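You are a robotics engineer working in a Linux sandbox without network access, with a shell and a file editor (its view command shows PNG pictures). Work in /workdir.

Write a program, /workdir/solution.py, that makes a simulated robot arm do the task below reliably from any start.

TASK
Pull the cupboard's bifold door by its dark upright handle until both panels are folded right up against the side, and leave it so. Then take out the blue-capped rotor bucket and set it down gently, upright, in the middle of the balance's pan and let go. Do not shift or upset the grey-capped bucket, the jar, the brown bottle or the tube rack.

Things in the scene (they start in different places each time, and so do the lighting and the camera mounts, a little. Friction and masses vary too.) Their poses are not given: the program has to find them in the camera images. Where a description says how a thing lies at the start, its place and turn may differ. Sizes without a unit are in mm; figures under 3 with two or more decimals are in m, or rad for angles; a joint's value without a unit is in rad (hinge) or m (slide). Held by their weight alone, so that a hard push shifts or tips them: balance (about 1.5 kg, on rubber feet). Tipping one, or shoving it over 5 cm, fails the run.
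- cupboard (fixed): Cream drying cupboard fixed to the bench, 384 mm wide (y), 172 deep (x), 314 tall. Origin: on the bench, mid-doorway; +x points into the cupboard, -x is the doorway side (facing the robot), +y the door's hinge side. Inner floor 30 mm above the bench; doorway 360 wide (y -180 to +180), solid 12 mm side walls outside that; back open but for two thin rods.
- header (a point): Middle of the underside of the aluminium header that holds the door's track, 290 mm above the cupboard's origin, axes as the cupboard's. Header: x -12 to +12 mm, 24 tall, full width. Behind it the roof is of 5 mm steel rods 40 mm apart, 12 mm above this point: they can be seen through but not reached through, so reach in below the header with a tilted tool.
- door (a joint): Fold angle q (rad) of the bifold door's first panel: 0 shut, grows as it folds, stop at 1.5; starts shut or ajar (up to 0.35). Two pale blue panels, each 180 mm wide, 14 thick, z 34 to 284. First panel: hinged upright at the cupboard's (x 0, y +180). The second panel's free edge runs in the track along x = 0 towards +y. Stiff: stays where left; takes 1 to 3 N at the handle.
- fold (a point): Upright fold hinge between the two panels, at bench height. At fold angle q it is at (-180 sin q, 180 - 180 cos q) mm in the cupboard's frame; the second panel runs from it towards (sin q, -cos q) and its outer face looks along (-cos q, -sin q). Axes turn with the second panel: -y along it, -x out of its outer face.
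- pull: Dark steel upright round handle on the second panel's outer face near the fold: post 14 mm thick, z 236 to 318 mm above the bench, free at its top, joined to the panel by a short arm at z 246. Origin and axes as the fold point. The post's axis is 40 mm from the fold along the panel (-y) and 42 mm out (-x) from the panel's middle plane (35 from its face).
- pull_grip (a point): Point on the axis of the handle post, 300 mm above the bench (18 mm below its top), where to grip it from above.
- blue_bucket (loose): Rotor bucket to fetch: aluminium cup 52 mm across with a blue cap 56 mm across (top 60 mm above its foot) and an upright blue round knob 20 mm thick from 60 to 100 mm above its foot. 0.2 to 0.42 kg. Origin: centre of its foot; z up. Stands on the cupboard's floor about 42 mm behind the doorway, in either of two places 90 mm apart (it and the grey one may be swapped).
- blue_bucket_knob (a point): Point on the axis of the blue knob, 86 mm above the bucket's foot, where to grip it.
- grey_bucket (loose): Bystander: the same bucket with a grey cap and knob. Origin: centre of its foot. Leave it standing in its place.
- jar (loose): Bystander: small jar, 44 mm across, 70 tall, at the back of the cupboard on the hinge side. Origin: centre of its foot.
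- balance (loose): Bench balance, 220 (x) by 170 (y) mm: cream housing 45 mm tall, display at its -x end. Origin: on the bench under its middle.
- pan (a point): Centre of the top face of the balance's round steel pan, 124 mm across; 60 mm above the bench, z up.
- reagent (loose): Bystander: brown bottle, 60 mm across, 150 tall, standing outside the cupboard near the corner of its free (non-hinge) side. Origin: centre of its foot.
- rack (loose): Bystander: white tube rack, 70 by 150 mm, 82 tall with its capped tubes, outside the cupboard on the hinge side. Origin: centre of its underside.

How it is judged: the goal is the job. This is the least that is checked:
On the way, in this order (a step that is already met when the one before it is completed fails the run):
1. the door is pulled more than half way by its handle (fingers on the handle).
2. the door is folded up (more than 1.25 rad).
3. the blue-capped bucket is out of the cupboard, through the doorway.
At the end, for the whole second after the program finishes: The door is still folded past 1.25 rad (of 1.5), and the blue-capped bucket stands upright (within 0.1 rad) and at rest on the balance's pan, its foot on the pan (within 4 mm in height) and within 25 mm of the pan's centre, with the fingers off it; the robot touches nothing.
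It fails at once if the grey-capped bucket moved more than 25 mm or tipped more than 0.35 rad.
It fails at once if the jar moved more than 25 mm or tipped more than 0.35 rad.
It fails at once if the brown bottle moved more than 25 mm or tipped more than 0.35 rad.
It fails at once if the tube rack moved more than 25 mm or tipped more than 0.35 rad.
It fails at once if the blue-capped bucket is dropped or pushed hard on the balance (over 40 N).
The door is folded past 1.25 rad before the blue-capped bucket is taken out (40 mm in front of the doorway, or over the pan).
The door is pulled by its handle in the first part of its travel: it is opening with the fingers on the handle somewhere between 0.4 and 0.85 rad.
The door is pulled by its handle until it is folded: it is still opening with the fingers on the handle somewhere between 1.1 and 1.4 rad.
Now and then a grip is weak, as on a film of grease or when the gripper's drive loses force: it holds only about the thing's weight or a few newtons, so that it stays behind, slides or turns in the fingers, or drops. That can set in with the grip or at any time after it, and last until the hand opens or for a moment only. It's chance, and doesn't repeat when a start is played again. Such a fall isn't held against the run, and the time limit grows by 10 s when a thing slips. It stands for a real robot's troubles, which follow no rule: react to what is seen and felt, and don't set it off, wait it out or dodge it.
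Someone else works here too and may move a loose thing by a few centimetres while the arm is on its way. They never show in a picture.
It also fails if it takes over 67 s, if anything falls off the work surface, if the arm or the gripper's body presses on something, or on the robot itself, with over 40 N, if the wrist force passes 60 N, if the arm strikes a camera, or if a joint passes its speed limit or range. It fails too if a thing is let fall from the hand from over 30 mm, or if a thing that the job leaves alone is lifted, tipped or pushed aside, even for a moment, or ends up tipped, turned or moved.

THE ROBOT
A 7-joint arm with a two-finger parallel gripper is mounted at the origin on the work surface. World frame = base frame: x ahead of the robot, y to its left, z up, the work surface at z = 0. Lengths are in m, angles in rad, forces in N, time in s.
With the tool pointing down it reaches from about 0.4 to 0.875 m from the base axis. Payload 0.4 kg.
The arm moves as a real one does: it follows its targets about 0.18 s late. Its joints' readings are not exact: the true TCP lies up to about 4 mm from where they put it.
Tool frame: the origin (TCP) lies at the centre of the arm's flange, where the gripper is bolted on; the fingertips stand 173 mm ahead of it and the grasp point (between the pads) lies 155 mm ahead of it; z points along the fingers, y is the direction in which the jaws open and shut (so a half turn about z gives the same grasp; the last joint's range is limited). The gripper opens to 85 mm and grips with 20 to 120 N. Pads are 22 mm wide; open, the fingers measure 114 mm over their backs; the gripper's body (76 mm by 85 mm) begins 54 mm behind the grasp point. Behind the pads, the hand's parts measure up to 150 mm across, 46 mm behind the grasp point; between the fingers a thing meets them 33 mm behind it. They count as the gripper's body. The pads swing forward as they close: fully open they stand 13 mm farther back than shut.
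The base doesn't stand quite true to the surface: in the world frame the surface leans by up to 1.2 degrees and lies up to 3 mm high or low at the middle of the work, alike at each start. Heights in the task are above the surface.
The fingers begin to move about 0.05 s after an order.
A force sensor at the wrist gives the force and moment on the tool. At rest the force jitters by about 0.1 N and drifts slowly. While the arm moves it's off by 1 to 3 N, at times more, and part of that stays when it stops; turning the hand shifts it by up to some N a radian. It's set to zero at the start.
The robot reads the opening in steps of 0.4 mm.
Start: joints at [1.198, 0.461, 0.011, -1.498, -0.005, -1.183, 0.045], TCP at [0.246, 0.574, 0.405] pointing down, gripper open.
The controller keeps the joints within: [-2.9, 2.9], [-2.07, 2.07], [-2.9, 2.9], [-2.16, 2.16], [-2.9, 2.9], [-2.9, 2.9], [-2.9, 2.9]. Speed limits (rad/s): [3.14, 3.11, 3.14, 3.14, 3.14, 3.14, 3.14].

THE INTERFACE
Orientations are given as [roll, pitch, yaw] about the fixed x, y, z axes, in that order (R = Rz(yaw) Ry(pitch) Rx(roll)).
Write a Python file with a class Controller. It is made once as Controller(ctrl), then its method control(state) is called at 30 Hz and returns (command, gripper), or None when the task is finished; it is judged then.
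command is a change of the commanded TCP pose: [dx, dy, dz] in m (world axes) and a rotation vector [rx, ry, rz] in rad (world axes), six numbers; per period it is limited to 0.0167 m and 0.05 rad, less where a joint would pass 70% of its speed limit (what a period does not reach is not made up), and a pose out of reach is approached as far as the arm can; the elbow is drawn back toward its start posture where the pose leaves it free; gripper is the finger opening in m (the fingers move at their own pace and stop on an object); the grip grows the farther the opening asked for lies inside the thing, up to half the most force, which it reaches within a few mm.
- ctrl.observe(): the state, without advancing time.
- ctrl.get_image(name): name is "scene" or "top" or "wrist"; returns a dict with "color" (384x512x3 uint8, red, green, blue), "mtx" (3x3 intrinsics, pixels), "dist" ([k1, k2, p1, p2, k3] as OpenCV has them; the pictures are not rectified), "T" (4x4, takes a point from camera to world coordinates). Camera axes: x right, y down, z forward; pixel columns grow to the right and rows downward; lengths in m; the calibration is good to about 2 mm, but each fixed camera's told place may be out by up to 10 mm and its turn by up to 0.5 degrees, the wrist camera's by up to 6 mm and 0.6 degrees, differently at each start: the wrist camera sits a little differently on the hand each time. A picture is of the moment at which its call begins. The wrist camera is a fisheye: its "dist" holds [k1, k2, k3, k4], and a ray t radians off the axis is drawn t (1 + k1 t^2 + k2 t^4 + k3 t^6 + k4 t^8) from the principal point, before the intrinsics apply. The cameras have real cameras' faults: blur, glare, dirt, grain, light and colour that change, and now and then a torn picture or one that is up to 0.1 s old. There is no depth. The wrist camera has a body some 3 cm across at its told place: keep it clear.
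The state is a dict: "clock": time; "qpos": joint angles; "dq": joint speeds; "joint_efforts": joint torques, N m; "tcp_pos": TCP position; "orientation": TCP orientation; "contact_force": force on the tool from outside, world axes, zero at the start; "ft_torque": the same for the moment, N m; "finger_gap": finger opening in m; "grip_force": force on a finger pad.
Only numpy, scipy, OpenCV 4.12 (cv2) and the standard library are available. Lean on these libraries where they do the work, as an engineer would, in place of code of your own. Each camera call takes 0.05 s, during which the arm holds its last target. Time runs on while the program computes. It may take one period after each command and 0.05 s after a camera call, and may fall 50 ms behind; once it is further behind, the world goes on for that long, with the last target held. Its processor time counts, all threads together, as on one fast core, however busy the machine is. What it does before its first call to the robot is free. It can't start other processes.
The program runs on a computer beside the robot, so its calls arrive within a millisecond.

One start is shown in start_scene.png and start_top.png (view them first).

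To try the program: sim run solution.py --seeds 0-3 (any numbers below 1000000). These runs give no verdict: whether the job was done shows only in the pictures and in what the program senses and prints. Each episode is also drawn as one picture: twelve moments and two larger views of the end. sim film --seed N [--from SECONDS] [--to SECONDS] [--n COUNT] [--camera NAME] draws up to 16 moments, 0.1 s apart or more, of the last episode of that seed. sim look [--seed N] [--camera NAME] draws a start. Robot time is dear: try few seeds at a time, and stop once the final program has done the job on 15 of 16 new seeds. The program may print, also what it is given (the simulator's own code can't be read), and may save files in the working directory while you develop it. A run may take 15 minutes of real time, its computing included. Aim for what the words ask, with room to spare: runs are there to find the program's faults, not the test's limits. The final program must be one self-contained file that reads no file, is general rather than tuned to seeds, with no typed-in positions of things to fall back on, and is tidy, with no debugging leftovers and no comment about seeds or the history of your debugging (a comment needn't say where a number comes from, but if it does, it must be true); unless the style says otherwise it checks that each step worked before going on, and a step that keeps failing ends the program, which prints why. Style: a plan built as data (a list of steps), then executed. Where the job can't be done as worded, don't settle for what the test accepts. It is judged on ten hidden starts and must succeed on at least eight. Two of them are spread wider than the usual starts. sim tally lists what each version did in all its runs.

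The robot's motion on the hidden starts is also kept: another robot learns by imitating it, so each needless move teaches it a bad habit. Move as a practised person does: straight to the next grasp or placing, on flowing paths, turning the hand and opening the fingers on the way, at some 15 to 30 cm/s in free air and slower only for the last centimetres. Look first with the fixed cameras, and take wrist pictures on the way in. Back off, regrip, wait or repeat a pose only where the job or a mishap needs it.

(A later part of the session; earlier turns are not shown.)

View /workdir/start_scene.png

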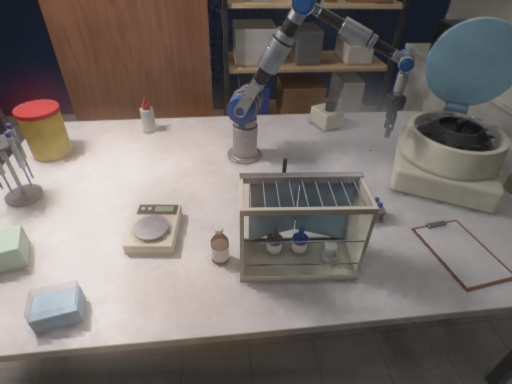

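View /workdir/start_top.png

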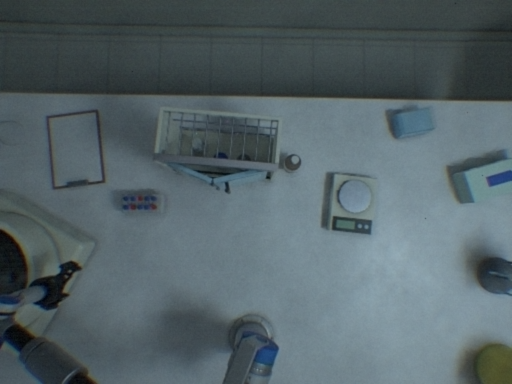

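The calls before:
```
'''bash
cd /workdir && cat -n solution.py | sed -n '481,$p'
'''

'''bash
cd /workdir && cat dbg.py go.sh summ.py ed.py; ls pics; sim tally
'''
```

```text
   481	def strain(poses):
   482	    """Two measures of an awkward arm: the wrist nearer the shoulder than the elbow folds to, and
   483	    the tool leaning to the arm's right, where the last joint runs out of range."""
   484	    wrist = behind(poses, WRIST)[:, :3] - SHOULDER
   485	    lean = np.sin(poses[:, 4]) * np.sin(poses[:, 3] + np.pi - np.arctan2(wrist[:, 1], wrist[:, 0]))
   486	    return np.maximum(np.c_[0.385 - np.linalg.norm(wrist, axis=1), 0.13 * (0.05 - lean)], 0)
   487	
   488	
   489	def spline_basis(controls, samples):
   490	    degree = min(3, controls - 1)
   491	    knots = np.r_[[0] * degree, np.linspace(0, 1, controls - degree + 1), [1] * degree]
   492	    return BSpline.design_matrix(np.linspace(0, 1, samples), knots, degree).toarray()
   493	
   494	
   495	def curve(points):
   496	    return spline_basis(len(points), 161) @ np.array(points)
   497	
   498	
   499	def between(a, b, n):
   500	    return list(np.linspace(a, b, n + 2)[1:-1])
   501	
   502	
   503	def optimise(points, free, obstacles, balls=HAND, keep=(0, 0, 0, 0, 0)):
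   504	    """A spline whose free control values are moved to keep it short, smooth, clear and in reach.
   505	
   506	    `keep` weighs, for each coordinate, how much it should stay as given."""
   507	    points, free = np.array(points), np.array(free, bool)
   508	    basis = spline_basis(len(points), 30)
   509	    first = basis @ points
   510	    ends = clearance(first[[0, -1]], obstacles, balls)
   511	    away = np.linalg.norm(first[:, None, :3] - first[[0, -1], :3], axis=2)
   512	    room = np.minimum(obstacles[:, -1], (ends + 0.4 * away[..., None, None]).min(1))
   513	    eye = np.eye(len(points))
   514	    shape = np.kron(np.vstack([np.diff(eye, 1, 0), np.diff(eye, 2, 0)]), np.diag([1, 1, 1.3, 0.1, 0.15]))
   515	    stay = np.kron(eye, np.diag(keep))
   516	
   517	    def filled(x):
   518	        out = points.copy()
   519	        out[free] = x
   520	        return out
   521	
   522	    def trouble(poses):
   523	        poses = poses.reshape(-1, 5)
   524	        short = np.maximum(room - clearance(poses, obstacles, balls).reshape(-1, *room.shape), 0).max(2)
   525	        return np.dstack([12 * short, 4 * strain(poses).reshape(len(short), -1, 2)])
   526	
   527	    def residuals(x):
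   528	        p = filled(x)
   529	        return np.r_[shape @ p.ravel(), stay @ (p - points).ravel(), trouble(basis @ p).ravel()]
   530	
   531	    def jacobian(x):
   532	        t = trouble(basis @ filled(x) + 1e-4 * np.eye(6, 5, -1)[:, None])
   533	        d = np.einsum("dsk,sc->skcd", (t[1:] - t[0]) / 1e-4, basis).reshape(-1, points.size)
   534	        return np.vstack([shape, stay, d])[:, free.ravel()]
   535	
   536	    scale = np.broadcast_to([0.03, 0.03, 0.03, 0.3, 0.2], points.shape)[free]
   537	    best = filled(least_squares(residuals, points[free], jacobian, x_scale=scale, max_nfev=25, ftol=2e-3).x)
   538	    if (clearance(basis @ best, obstacles, balls) < np.minimum(room - 0.012, 0)).any():
   539	        raise StepFailed("found no clear path")
   540	    return curve(best)
   541	
   542	
   543	def path_to_handle(scene, start):
   544	    goal = scene.handle_pose(scene.door)
   545	    over = [shifted(goal, h * UP) for h in (0.11, 0.06)]
   546	    if np.linalg.norm(start[:3] - goal[:3]) < 0.2:
   547	        return curve([start, over[1], goal])
   548	    return optimise([start, *between(start, over[0], 2), *over, goal],
   549	                    [FIXED, PLACE, PLACE, FIXED, FIXED, FIXED], scene.obstacles())
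   550	
   551	
   552	def knob_pose(scene, yaw):
   553	    """The least tilted grip near the given yaw that leaves room to go in and to lift."""
   554	    turn, pitch = (a.ravel() for a in np.meshgrid(np.arange(-0.5, 0.51, 0.05), np.arange(0.55, 1.0, 0.025)))
   555	    poses = np.c_[np.tile(scene.bucket + KNOB_GRIP * UP, (len(turn), 1)), yaw + turn, pitch]
   556	    cost = (0.012 * turn) ** 2 + (0.03 * (pitch - 0.5)) ** 2 + ((0.5 * strain(poses)) ** 2).sum(1)
   557	    obstacles = scene.obstacles()
   558	    for back in (0.0, 0.03):
   559	        gaps = clearance(behind(shifted(poses, 0.008 * UP), back), obstacles)
   560	        cost += 4 * (np.maximum(np.minimum(obstacles[:, -1], 0.02) - gaps, 0).max(1) ** 2).sum(1)
   561	    return poses[np.argmin(cost)]
   562	
   563	
   564	def path_to_knob(scene, lead, goal):
   565	    """On from the fixed first control points, round in front of the header and in along the tool."""
   566	    way_in = [behind(goal, 0.09), behind(goal, 0.04)]
   567	    if np.linalg.norm(lead[-1][:3] - goal[:3]) < 0.13:
   568	        return optimise([*lead, behind(goal, 0.05), behind(goal, 0.03), goal],
   569	                        [FIXED] * len(lead) + [FREE, ANGLES, FIXED], scene.obstacles())
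   570	    middle = between(lead[-1], way_in[0], 3)
   571	    for p in middle if scene.in_cupboard(goal) else []:
   572	        p[:3] -= max(scene.local(p)[0] + 0.09, 0) * rot_z(scene.cupboard[3])[:, 0]
   573	    return optimise([*lead, *middle, *way_in, goal], [FIXED] * len(lead) + [FREE] * 4 + [ANGLES, FIXED],
   574	                    scene.obstacles())
   575	
   576	
   577	def path_to_pan(scene, start, load):
   578	    """Lift, draw straight out of the doorway, pass in front of the bottle and end just over the pan."""
   579	    out = -rot_z(scene.cupboard[3])[:, 0]
   580	    depth, across, _ = scene.local(start)
   581	    points, free = [start, shifted(start, 0.022 * UP)], [FIXED, FIXED]
   582	    if depth > -0.04 and abs(across) < 0.19:
   583	        points += [shifted(start, max(depth + x, 0) * out + z * UP) for x, z in ((0.005, 0.034), (0.05, 0.05))]
   584	        free += [ANGLES, [0, 0, 1, 1, 1]]
   585	    goal = load.pose_over(scene.pan, start[3])
   586	    middle = between(points[-1], shifted(goal, 0.04 * UP), 3)
   587	    for p in middle:
   588	        if np.linalg.norm(p[:2] - scene.bottle[:2]) < 0.15:
   589	            p[:3] += max(0.10 - (p[:3] - scene.bottle) @ out, 0) * out
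   590	    points += [*middle, shifted(goal, 0.035 * UP), shifted(goal, 0.018 * UP), goal]
   591	    balls = np.vstack([HAND, np.c_[(BUCKET[:, :3] + load.foot[2] * UP) @ tool_axes(start), BUCKET[:, 3]]])
   592	    return optimise(points, free + [FREE] * 3 + [YAW] * 3, scene.obstacles(), balls, keep=(0, 0, 0.6, 0, 0.38))
   593	
   594	
   595	class Path:
   596	    """Poses paced for the hand and the joints: brisk in the middle, slow for the last centimetres.
   597	
   598	    `first`, `top` and `last` bound the speed at the start, on the way and at the end."""
   599	
   600	    def __init__(self, poses, joints, first=1.0, top=0.28, last=0.03, speed=0.0):
   601	        self.poses, self.last, self.speed, self.at = np.array(poses), last, speed, 0.0
   602	        self.wary = False                    # set while the target seems to have moved
   603	        self.measure()
   604	        steps = np.diff(self.length)
   605	        swing = gaussian_filter1d(maximum_filter1d(np.repeat(joint_travel(joints, poses[::2]) / 2, 2), 7), 2)
   606	        limit = np.minimum(np.clip(JOINT_SPEED * steps / (swing + 1e-9), 0.03, top), first + 2.5 * self.length[1:])
   607	        ahead = np.minimum.accumulate((limit ** 2 + 2 * ACCELERATION * self.length[1:])[::-1])[::-1]
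   608	        self.limit = np.sqrt(np.r_[ahead[0], ahead] - 2 * ACCELERATION * self.length)
   609	
   610	    def measure(self):
   611	        """Length along the path, turning included, and the least number of periods it takes."""
   612	        moved, carried, turned = (np.linalg.norm(np.diff(p, axis=0), axis=1)
   613	                                  for p in (self.poses[:, :3], flange(self.poses), self.poses[:, 3:]))
   614	        self.length = np.r_[0, np.cumsum(np.max([moved, carried, 0.2 * turned], 0) + 1e-9)]
   615	        self.periods = np.r_[0, np.cumsum(np.maximum(carried / 0.015, turned / 0.047) + 1e-9)]
   616	
   617	    @property
   618	    def left(self):
   619	        return self.length[-1] - self.at
   620	
   621	    def pose_at(self, at):
   622	        return np.array([np.interp(at, self.length, c) for c in self.poses.T])
   623	
   624	    def advance(self, dt):
   625	        braking = self.wary and self.left < 0.12
   626	        self.speed = min(max(self.speed + (-2 if braking else 1) * ACCELERATION * dt, 0.01),
   627	                         np.interp(self.at, self.length, self.limit), self.last + 2.2 * self.left)
   628	        most = np.interp(np.interp(self.at, self.length, self.periods) + 1, self.periods, self.length)
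   629	        self.at = min(self.at + self.speed * dt, most)
   630	        return self.pose_at(self.at)
   631	
   632	    def aim(self, goal):
   633	        """Bend the rest of the path to end at the goal, keeping its last stretch's direction."""
   634	        rest = np.linspace(self.at, self.length[-1], 100)
   635	        u = np.clip(np.linspace(0, 1 / 0.7, 100), 0, 1)[:, None]
   636	        self.poses = self.pose_at(rest).T + u * u * (3 - 2 * u) * (goal - self.poses[-1])
   637	        self.limit, self.at = np.interp(rest, self.length, self.limit), 0.0
   638	        self.measure()
   639	
   640	
   641	# ---------------------------------------------------------------- the robot
   642	
   643	class Robot:
   644	    """Sends poses as changes, keeps the senses at hand, and makes up for lost motion."""
   645	
   646	    def __init__(self, ctrl):
   647	        self.ctrl = ctrl
   648	        self.state = self.pose = self.axes = self.opening = None
   649	        self.sent = deque(maxlen=20)
   650	        self.forces, self.pad_forces = deque(maxlen=15), deque(maxlen=6)
   651	        self.eye_shift = {"top": np.zeros(3), "scene": np.zeros(3), "wrist": np.zeros(3)}
   652	        self.mount = None
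   653	        self.last_look = -np.inf
   654	
   655	    def sense(self, state):
   656	        self.state = state
   657	        self.axes = Rotation.from_euler("xyz", state["orientation"]).as_matrix()
   658	        self.forces.append(np.array(state["contact_force"]))
   659	        self.pad_forces.append(state["grip_force"])
   660	        if self.pose is None:
   661	            self.pose = np.r_[self.grasp_point, state["orientation"][2], 0.0]
   662	            self.opening = self.gap
   663	            self.sent.append(np.r_[state["clock"], self.pose])
   664	
   665	    @property
   666	    def grasp_point(self):
   667	        return self.state["tcp_pos"] + GRASP * self.axes[:, 2]
   668	
   669	    @property
   670	    def gap(self):
   671	        return self.state["finger_gap"]
   672	
   673	    def clock(self):
   674	        return self.ctrl.observe()["clock"]
   675	
   676	    def holds(self, thickness):
   677	        return abs(self.gap - thickness) < 0.004 and max(self.pad_forces) > 1
   678	
   679	    def touching(self, force):
   680	        """Whether something has just begun to press upwards on the hand with this force."""
   681	        lift = np.array(self.forces)[:, 2]
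   682	        return lift[-2:].min() - np.median(lift) > force
   683	
   684	    def look(self, name):
   685	        shift = self.eye_shift[name]
   686	        pic = Picture(self.ctrl.get_image(name), self.axes @ shift if name == "wrist" else shift)
   687	        self.last_look = self.clock()
   688	        return pic
   689	
   690	    def look_due(self):
   691	        return self.state["clock"] - self.last_look > 1.5 * PERIOD
   692	
   693	    def in_view(self, point, distance):
   694	        """Whether the wrist camera has the point in its picture, no farther than the distance."""
   695	        axes, place = self.mount
   696	        x, y, z = ((point - self.state["tcp_pos"]) @ self.axes - place) @ axes
   697	        return abs(x) < 0.7 * z and abs(y) < 0.5 * z and np.hypot(np.hypot(x, y), z) < distance
   698	
   699	    def drift(self):
   700	        """Position and turn by which the hand is off its delayed commands, beyond the usual."""
   701	        sent = np.array(self.sent)
   702	        past = np.array([np.interp(self.state["clock"] - np.array([0.14, 0.21, 0.28]), sent[:, 0], c)
   703	                         for c in sent[:, 1:].T]).T
   704	        expected, pace = past.mean(0), np.abs(past[0] - past[2]) / 0.14
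   705	        errors = flange(expected) - self.state["tcp_pos"], rotvec(tool_axes(expected) @ self.axes.T)
   706	        slack = 0.0015 + 0.04 * (np.linalg.norm(pace[:3]) + GRASP * pace[4]), 0.008 + 0.05 * pace[3:].sum()
   707	        return np.concatenate([e * max(1 - s / (np.linalg.norm(e) + 1e-9), 0) for e, s in zip(errors, slack)])
   708	
   709	    def command(self, pose, correct=True):
   710	        change = np.r_[flange(pose) - flange(self.pose), rotvec(tool_axes(pose) @ tool_axes(self.pose).T)]
   711	        if correct:
   712	            change += 0.07 * self.drift()
   713	        self.pose = np.array(pose)
   714	        self.sent.append(np.r_[self.clock(), pose])
   715	        return change, self.opening
   716	
   717	    def elapsed(self):
   718	        return float(np.clip(self.clock() - self.sent[-1][0], PERIOD, 2.5 * PERIOD))
   719	
   720	    def path(self, poses, **pace):
   721	        return Path(poses, np.array(self.state["qpos"]), **pace)
   722	
   723	    def step_along(self, path):
   724	        return self.command(path.advance(self.elapsed()))
   725	
   726	    def follow(self, poses, **pace):
   727	        path = self.path(poses, **pace)
   728	        while path.left > 0:
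   729	            yield self.step_along(path)
   730	
   731	    def settle(self):
   732	        for _ in range(4):
   733	            yield self.command(self.pose)
   734	
   735	    def give_way(self, rest, allowed):
   736	        """A small move along whatever force, beyond the allowed, has arisen since `rest`."""
   737	        force = self.forces[-1] - rest
   738	        size = np.linalg.norm(force) + 1e-9
   739	        return force / size * min(4e-5 * max(size - allowed, 0), 0.001)
   740	
   741	    def grip(self, thickness, meanwhile=None):
   742	        """Close on a thing, letting the hand centre itself on it."""
   743	        rest, deadline = np.median(list(self.forces)[-3:], 0), self.clock() + 0.8
   744	        self.opening = thickness - 0.008
   745	        if meanwhile:
   746	            yield self.command(self.pose)
   747	            meanwhile()
   748	        while self.state["clock"] < deadline and not (self.holds(thickness) and self.state["grip_force"] > 30):
   749	            yield self.command(shifted(self.pose, self.give_way(rest, 6)), correct=False)
   750	        if not self.holds(thickness):
   751	            raise StepFailed(f"the fingers closed to {1000 * self.gap:.0f} mm, not to {1000 * thickness:.0f} mm")
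   752	
   753	    def release(self, opening):
   754	        """Open, returning as soon as the pads are clear."""
   755	        self.opening, deadline = opening, self.clock() + 0.8
   756	        while self.gap < opening - 0.018:
< truncated lines 277-343 >
... 823	    def survey(self):
   824	        robot, scene = self.robot, self.scene
   825	        yield robot.command(robot.pose)
   826	        robot.eye_shift = {name: np.zeros(3) for name in robot.eye_shift}
   827	        pictures, wrist = [robot.look(name) for name in FIXED_CAMERAS], robot.look("wrist")
   828	
   829	        def pads(shift, eye):
   830	            edges = PADS @ robot.axes.T
   831	            edges[:, 0] += robot.state["tcp_pos"] - robot.axes @ shift
   832	            return edges
   833	
   834	        robot.mount = robot.axes.T @ wrist.R, (wrist.eye - robot.state["tcp_pos"]) @ robot.axes
   835	        robot.eye_shift["wrist"], quality = fit(wrist, pads, "dark", [0] * 3, [0.01] * 3, [0.004] * 3)
   836	        if quality < 0.5:
   837	            raise StepFailed("the wrist camera does not show the fingers clearly")
   838	
   839	        guess, score = search(*pictures, ROOF, ((0.3, 1.0), (-0.45, 0.6)), np.arange(-0.55, 0.56, 0.05))
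   840	        fits = [fit(p, cupboard_model, "any", guess, [r, r, 0, 0.04], [0.02, 0.02, 1e-5, 0.05])
   841	                for p, r in zip(pictures, (0.012, 0.03))]
   842	        if score < 0.7 or min(quality for _, quality in fits) < 0.25:
   843	            raise StepFailed("the cupboard is not to be seen")
   844	        scene.cupboard = 0.65 * fits[0][0] + 0.35 * fits[1][0]
   845	        for name, pic, (pose, _) in zip(FIXED_CAMERAS, pictures, fits):
   846	            robot.eye_shift[name] = scene.cupboard[:3] - pose[:3]
   847	            pic.eye += robot.eye_shift[name]
   848	        scene.door = find_door(pictures, scene.cupboard, np.arange(0, 0.5, 0.02))
   849	
   850	        scene.balance, score = search(*pictures, BALANCE, ((0.1, 0.9), (-0.8, 0.05)), np.arange(-0.8, 0.81, 0.1))
   851	        self.pan_bias = {}
   852	        above, aside = (self.sight_balance(name, pic) for name, pic in zip(FIXED_CAMERAS, pictures))
   853	        if score < 0.7 or above is None:
   854	            raise StepFailed("the balance is not to be seen")
   855	        scene.balance, self.pan_bias = above, {"scene": 0.0 if aside is None else aside - above}
   856	        scene.bucket, amount = find_colour(pictures[1:], "blue", CAP_POINTS,
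   857	                                           scene.world(patch([0.05, 0, FLOOR], 0.045, 0.155)))
   858	        if amount < 0.05:
   859	            raise StepFailed("the blue-capped bucket is not to be seen")
   860	        self.locate_bottle(pictures)
   861	        if scene.bottle is None:
   862	            raise StepFailed("the brown bottle is not to be seen")
   863	
   864	    # ---- the door
   865	
   866	    def grip_handle(self):
   867	        robot, scene = self.robot, self.scene
   868	        path, track = robot.path(path_to_handle(scene, robot.pose)), Track(memory=5)
   869	        guess, doubt = np.r_[scene.cupboard, scene.door], 0.25 if self.handle_seen else 1.0
   870	        reach = np.r_[doubt * np.array([0.018, 0.018, 0.005, 0.02]), 0.08]
   871	        while path.left > 0:
   872	            if path.left < 0.25:
   873	                robot.opening = POST_OPENING
   874	            post = path.poses[-1, :3]
   875	            header = scene.world(np.array([0.0, scene.local(post)[1], 0.314]))
   876	            if (robot.look_due() and path.left > 0.008 and robot.in_view(post, 0.3)
   877	                    and (self.handle_seen or robot.in_view(header, 0.3))):
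   878	                x, quality = fit(robot.look("wrist"), door_model, "any", guess, reach, 0.3 * reach)
   879	                if quality > 0.3:
   880	                    x = track.add(x)
   881	                    self.trust(x[:4])
   882	                    scene.door = x[4]
   883	                    path.aim(scene.handle_pose(scene.door))
   884	            if path.left < 0.025 and not track.count:
   885	                raise StepFailed("the wrist camera does not show the handle")
   886	            yield robot.step_along(path)
   887	        self.handle_seen = True
   888	        yield from robot.grip(POST)
   889	
   890	    def fold_door(self):
   891	        robot, scene = self.robot, self.scene
   892	        angles = np.linspace(scene.door, FOLDED, 41)
   893	        poses = np.array([scene.handle_pose(q) for q in angles])
   894	        path = robot.path(poses + robot.pose - poses[0], top=0.19, last=0.05)
   895	        yielded, settled = np.zeros(3), 0
   896	        while settled < 6:
   897	            if not robot.holds(POST):
   898	                raise StepFailed("the handle slipped out of the fingers")
   899	            scene.door = angles[np.argmin(np.linalg.norm(path.poses[:, :3] + yielded - robot.grasp_point, axis=1))]
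   900	            settled += path.left <= 0
   901	            yielded += robot.give_way(0.0, 9)
   902	            yield robot.command(shifted(path.advance(robot.elapsed()), yielded), correct=False)
   903	        if np.linalg.norm(robot.grasp_point - poses[-1, :3]) > 0.02:
   904	            raise StepFailed("the door does not fold all the way")
   905	        scene.door = FOLDED
   906	
   907	    def leave_handle(self):
   908	        yield from self.robot.release(POST_OPENING)
   909	
   910	    def find_handle_again(self):
   911	        robot, scene = self.robot, self.scene
   912	        yield from robot.release(POST_OPENING)
   913	        clear = robot.pose.copy()
   914	        clear[2] = scene.cupboard[2] + POST_GRIP + 0.065
   915	        yield from robot.follow(curve([robot.pose, clear]), last=0.08)
   916	        yield from robot.settle()
   917	        pictures = [robot.look(name) for name in ("wrist", *FIXED_CAMERAS)]
   918	        scene.door = find_door(pictures, scene.cupboard, np.arange(0, min(scene.door + 0.15, 1.5), 0.02))
   919	
   920	    # ---- the bucket
   921	
   922	    def grip_knob(self):
   923	        robot, scene = self.robot, self.scene
   924	        from_door = robot.pose[4] < 0.1
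   925	        heading = scene.cupboard[3] - np.pi if from_door or scene.in_cupboard(scene.bucket) else robot.pose[3]
   926	        lead = [robot.pose, shifted(robot.pose, 0.05 * UP)] if from_door else [robot.pose]
   927	        path = robot.path(path_to_knob(scene, lead, knob_pose(scene, heading)))
   928	        track, planned_for = Track(scene.bucket), scene.bucket
   929	        while path.left > 0:
   930	            if robot.pose[4] > 0.1:
   931	                robot.opening = KNOB_OPENING
   932	            if robot.look_due() and 0.008 < path.left < 0.35 and robot.in_view(scene.bucket + 0.07 * UP, 0.35):
   933	                x = self.sight_bucket(robot.look("wrist"), scene.bucket)
   934	                if x is not None:
   935	                    scene.bucket = track.add(x)
   936	                    path.wary = np.linalg.norm(x - scene.bucket) > 0.012
   937	                    if np.linalg.norm(scene.bucket - planned_for) > 0.018 and not path.wary:
   938	                        lead = [robot.pose, path.pose_at(path.at + min(0.15 * path.speed, 0.2 * path.left))]
   939	                        path = robot.path(path_to_knob(scene, lead, knob_pose(scene, heading)), speed=path.speed)
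   940	                        planned_for = scene.bucket
   941	                    path.aim(np.r_[scene.bucket + KNOB_GRIP * UP, path.poses[-1, 3:]])
   942	            if path.left < 0.02 and not track.count:
   943	                raise StepFailed("the wrist camera does not show the bucket standing")
   944	            yield robot.step_along(path)
   945	        self.load = Load((scene.bucket[2] - robot.pose[2]) * UP, robot.pose[4])
   946	        yield from robot.grip(KNOB, meanwhile=self.look_ahead)
   947	
   948	    def look_ahead(self):
   949	        """See whether bottle or balance have been moved since the survey."""
   950	        pictures = [self.robot.look(name) for name in FIXED_CAMERAS]
   951	        self.locate_bottle(pictures)
   952	        balance = self.sight_balance("top", pictures[0])
   953	        if balance is not None:
   954	            self.scene.balance = balance
   955	
   956	    def carry(self):
   957	        robot, scene, seated = self.robot, self.scene, self.load
   958	        seat = self.sight_load(robot.look("wrist"), seated, np.r_[seated.foot + CAP * UP, 0.0])
   959	        if seat is None:
   960	            raise StepFailed("the wrist camera does not show the bucket in the fingers")
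   961	        path = robot.path(path_to_pan(scene, robot.pose, seated), first=0.045, top=0.26, last=0.02)
   962	        pan, slip, moved = Track(scene.balance, scene.balance), Track(0 * seat, 0 * seat), 0 * seat
   963	        cameras = cycle(("wrist", "fixed"))
   964	        while path.left > 0 and not (path.left < 0.03 and robot.touching(6)):
   965	            if not robot.holds(KNOB):
   966	                raise StepFailed("the bucket slipped out of the fingers")
   967	            if robot.look_due() and path.left > 0.006:
   968	                near = robot.in_view(scene.pan, 0.3)
   969	                lifting = np.linalg.norm(robot.grasp_point[:2] - scene.bucket[:2]) < 0.025
   970	                name = "wrist" if near or lifting or next(cameras) == "wrist" else "top" if path.left > 0.3 else "scene"
   971	                pic = robot.look(name)
   972	                balance = self.sight_balance(name, pic) if near or name != "wrist" else None
   973	                if balance is not None:
   974	                    scene.balance = pan.add(balance)
   975	                    path.wary = np.linalg.norm(balance[:2] - scene.balance[:2]) > 0.02
   976	                held = self.sight_load(pic, seated, seat + moved) if name == "wrist" else None
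   977	                if held is not None:
   978	                    moved = held - seat if lifting else slip.add(held - seat)
   979	                    self.load = seated.slipped(moved[:3], moved[3]) if np.abs(moved / 0.003 * [1, 1, 1, 0.08]).max() > 1 else seated
   980	                    if -moved[2] > (0.006 if lifting else 0.014) and (lifting or scene.is_level(robot.pose[:3])):
   981	                        if not lifting:
   982	                            scene.bucket = robot.pose[:3].copy()
   983	                        raise StepFailed("the bucket slides in the fingers")
   984	                path.aim(self.load.pose_over(scene.pan, path.poses[-1, 3]))
   985	            yield robot.step_along(path)
   986	
   987	    def set_down(self):
   988	        robot = self.robot
   989	        lowest = self.scene.ground(robot.pose[None, :3])[0] + KNOB_GRIP - 0.02
   990	        while not robot.touching(2.5):
   991	            if not robot.holds(KNOB):
   992	                raise StepFailed("the bucket slipped out of the fingers")
   993	            if robot.pose[2] < lowest:
   994	                raise StepFailed("the bucket met nothing")
   995	            yield robot.command(shifted(robot.pose, -0.018 * PERIOD * UP), correct=False)
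   996	
   997	    def let_go(self):
   998	        robot, scene = self.robot, self.scene
   999	        scene.bucket = robot.grasp_point + rot_z(robot.pose[3]) @ self.load.foot
  1000	        yield from robot.release(KNOB_OPENING)
  1001	        yield from robot.follow(curve([robot.pose, behind(robot.pose, 0.06)]), last=0.08)
  1002	        for _ in range(3):
  1003	            yield from robot.settle()
  1004	            pic = robot.look("wrist")
  1005	            foot, balance = self.sight_bucket(pic, scene.bucket), self.sight_balance("wrist", pic)
  1006	            if foot is not None:
  1007	                scene.bucket, scene.balance = foot, scene.balance if balance is None else balance
  1008	                if np.linalg.norm(foot[:2] - scene.balance[:2]) < 0.016:
  1009	                    return
  1010	        raise StepFailed("the bucket does not stand in the middle of the pan")
  1011	
  1012	    def find_bucket_again(self):
  1013	        robot, scene = self.robot, self.scene
  1014	        if robot.holds(KNOB):
  1015	            place = np.r_[scene.bucket[:2], scene.ground(scene.bucket[None])]
  1016	            yield from robot.follow(curve([robot.pose, self.load.pose_over(place, robot.pose[3])]), speed=0.05)
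  1017	            yield from self.set_down()
  1018	        below = robot.grasp_point
  1019	        yield from robot.release(KNOB_OPENING)
  1020	        yield from robot.follow(curve([robot.pose, behind(robot.pose, 0.04)]), last=0.08)
  1021	        yield from robot.settle()
  1022	        feet = patch(below, 0.15, 0.15)
  1023	        feet[:, 2] = scene.ground(feet)
  1024	        pictures = [robot.look(name) for name in ("wrist", *FIXED_CAMERAS)]
  1025	        scene.bucket, amount = find_colour(pictures, "blue", CAP_POINTS, feet)
  1026	        if amount < 0.04:
  1027	            raise StepFailed("the bucket is not to be seen")
  1028	
  1029	
  1030	# When a step fails, its remedy is carried out and the plan is taken up again at the step `resume`.
  1031	Step = namedtuple("Step", "name action remedy resume")
  1032	PLAN = [
  1033	    Step("survey the bench", Job.survey, None, "survey the bench"),
  1034	    Step("grip the handle", Job.grip_handle, Job.find_handle_again, "grip the handle"),
  1035	    Step("fold the door", Job.fold_door, Job.find_handle_again, "grip the handle"),
  1036	    Step("leave the handle", Job.leave_handle, None, "leave the handle"),
  1037	    Step("grip the knob", Job.grip_knob, Job.find_bucket_again, "grip the knob"),
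  1038	    Step("carry the bucket", Job.carry, Job.find_bucket_again, "grip the knob"),
  1039	    Step("set the bucket down", Job.set_down, Job.find_bucket_again, "grip the knob"),
  1040	    Step("let go", Job.let_go, Job.find_bucket_again, "grip the knob"),
  1041	]
  1042	TRIES = 4
  1043	
  1044	
  1045	class Controller:
  1046	    def __init__(self, ctrl):
  1047	        self.robot = Robot(ctrl)
  1048	        self.job = Job(self.robot)
  1049	        self.commands = self.execute()
  1050	
  1051	    def control(self, state):
  1052	        self.robot.sense(state)
  1053	        return next(self.commands, None)
  1054	
  1055	    def execute(self):
  1056	        names, failures = [step.name for step in PLAN], Counter()
  1057	        index, remedy = 0, None
  1058	        while index < len(PLAN):
  1059	            step = PLAN[index]
  1060	            try:
  1061	                if remedy:
  1062	                    yield from remedy(self.job)
  1063	                yield from step.action(self.job)
  1064	                index, remedy = index + 1, None
  1065	            except StepFailed as reason:
  1066	                failures[step.name] += 1
  1067	                if failures[step.name] == TRIES:
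  1068	                    print(f"Stopped: could not {step.name} in {TRIES} tries: {reason}.")
  1069	                    return
  1070	                print(f"Could not {step.name}: {reason}. Trying again.")
  1071	                index, remedy = names.index(step.resume), step.remedy
```

```text


# ---- development logging
import pickle, time, hashlib
_L = dict(ticks=[], pics=[], fits=[], events=[])
_fit0, _Pic0, _Ctl0 = fit, Picture, Controller
class Picture(_Pic0):
    def __init__(s, raw, shift=0.0):
        super().__init__(raw, shift); s.idx = len(_L['pics']); _L['pics'].append((raw, np.array(shift), _C[0].robot.state['clock']))
def fit(pic, model, kind, x0, reach, sd):
    t = time.process_time(); r = _fit0(pic, model, kind, x0, reach, sd)
    _L['fits'].append((pic.idx, _C[0].robot.state['clock'], model.__name__, kind, np.array(x0), reach, sd, r[0], r[1], time.process_time() - t)); return r
_C = []
def _wrap(name, f):
    def g(job):
        _L['events'].append((job.robot.state['clock'], name))
        try:
            yield from f(job)
        except StepFailed as e:
            _L['events'].append((job.robot.state['clock'], 'FAIL ' + str(e))); raise
    return g
PLAN = [s._replace(action=_wrap(s.name, s.action)) for s in PLAN]
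class Controller(_Ctl0):
    def __init__(s, ctrl):
        super().__init__(ctrl); _C.append(s)
    def control(s, st):
        try:
            r = super().control(st)
        except Exception:
            import traceback; print(traceback.format_exc()); r = None
        _L['ticks'].append((st, s.robot.pose.copy(), r))
        if r is None or (st['clock'] > 60 and 'scene' not in _L):
            _L['scene'] = dict(vars(s.job.scene))
            print(' | '.join('%.1f %s' % e for e in _L['events']))
            name = hashlib.md5(_L['pics'][0][0]['T'].tobytes()).hexdigest()[:6]
            pickle.dump(_L, open('/workdir/data/r_%s.pkl' % name, 'wb')); print('LOG', name)
        return r
#!/bin/bash
cd /workdir; cat solution.py dbg.py > run.py; sim run run.py --seeds $1 > out.txt 2>&1
python3 - <<'P'
import re,os
seed=None
for l in open('/workdir/out.txt'):
    m=re.match(r'seed (\d+):',l)
    if m: seed=m[1]
    m=re.search(r'LOG (\w+)',l)
    if m and os.path.exists('/workdir/data/r_%s.pkl'%m[1]): os.rename('/workdir/data/r_%s.pkl'%m[1],'/workdir/data/r%s.pkl'%seed)
P
grep -v "LOG\|printed:" out.txt
import sys,pickle,numpy as np,solution as S
from scipy.spatial.transform import Rotation as R
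np.set_printoptions(precision=1,suppress=True,linewidth=220)
for k in sys.argv[1:]:
    L=pickle.load(open('data/r%s.pkl'%k,'rb'));T=L['ticks'];t=np.array([a[0]['clock'] for a in T]);F=np.array([a[0]['contact_force'] for a in T]);P=np.array([a[1] for a in T]);Q=np.array([a[0]['qpos'] for a in T])
    E=R.from_euler('xyz',[a[0]['orientation'] for a in T]);G=np.array([a[0]['tcp_pos'] for a in T])+.155*E.apply([0,0,1])
    ex=np.mean([np.stack([np.interp(t-d,t+.02,P[:,j]) for j in range(5)],1) for d in(.12,.19,.26)],0);err=np.linalg.norm(G-ex[:,:3],axis=1)
    sc=S.Scene();vars(sc).update(L['scene']);ev=[e for e in L['events']]+[(99,'')];o=[]
    for (a,n),(b,_) in zip(ev,ev[1:]):
        m=(t>=a)&(t<b)
        if m.sum()<3 : continue
        x=''
        if n in('grip the knob','carry the bucket'):
            M=np.c_[G,ex[:,3:]][m&(t>a+.9)&(t<b-.0)]
            if len(M): c=S.clearance(M,sc.obstacles()).min((0,1));x=' cl%.0f@%d'%(c.min()*1e3,c.argmin())
            if n[0]=='c': x+=' tilt%.2f z%.0f'%(np.ptp(P[m,4]),G[m,2].max()*1e3-86)
        o.append('%s F%.0f e%.0f%s'%(n.split()[0][:5]+n.split()[-1][:1],np.linalg.norm(F[m],axis=1).max(),err[m].max()*1e3,x))
    fb=[f for f in L['fits'] if f[2]=='bucket_model'];fp=[f for f in L['fits'] if f[2]=='balance_model']
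    print(k,sc.cupboard*1e3,'|'.join(o),'q7 %.2f'%Q[:,6].max(),'off%.0f'%(np.linalg.norm(sc.bucket[:2]-sc.balance[:2])*1e3),'q %.2f %.2f'%(fb[-1][8],fp[-1][8]) if fb else '')
s=open('solution.py').read()
def rep(a,b):
    global s
    assert s.count(a)>=1,a
    s=s.replace(a,b)
def block(a,b,new):
    global s
    i=s.index(a);j=s.index(b,i);s=s[:i]+new+s[j:]
def save(): open('solution.py','w').write(s)
film_19_0.png
film_20_12.png
film_21_12.png
film_22_11.png
film_23_18.png
film_24_0.png
film_28_30.png
film_28_31.png
film_28_32.png
film_28_33.png
look_1.png
m.png
m1.png
m_scene.png
m_top.png
p0_scene.png
p0_top.png
p0_wrist.png
p1_scene.png
p1_top.png
p1_wrist.png
version 1, probe.py: 2 runs, on seeds 0-1; peak wrist force 0 N, highest fall 0 mm, largest shift of a thing to be left alone 0 mm
version 2, probe.py: 16 runs, on seeds 10-25; peak wrist force 0 N, highest fall 0 mm, largest shift of a thing to be left alone 0 mm
version 3, explore.py: 1 runs, on seeds 0; peak wrist force 1 N, highest fall 0 mm, largest shift of a thing to be left alone 0 mm
version 4, explore.py: 1 runs, on seeds 12; peak wrist force 1 N, highest fall 0 mm, largest shift of a thing to be left alone 0 mm
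version 5, run.py: 1 runs, on seeds 12; peak wrist force 27 N, highest fall 0 mm, largest shift of a thing to be left alone 0 mm
version 6, run.py: 3 runs, on seeds 0,11,18; peak wrist force 22 N, highest fall 0 mm, largest shift of a thing to be left alone 0 mm
version 7, run.py: 4 runs, on seeds 30-33; peak wrist force 22 N, highest fall 0 mm, largest shift of a thing to be left alone 0 mm
The program as it stands hasn't run.
```

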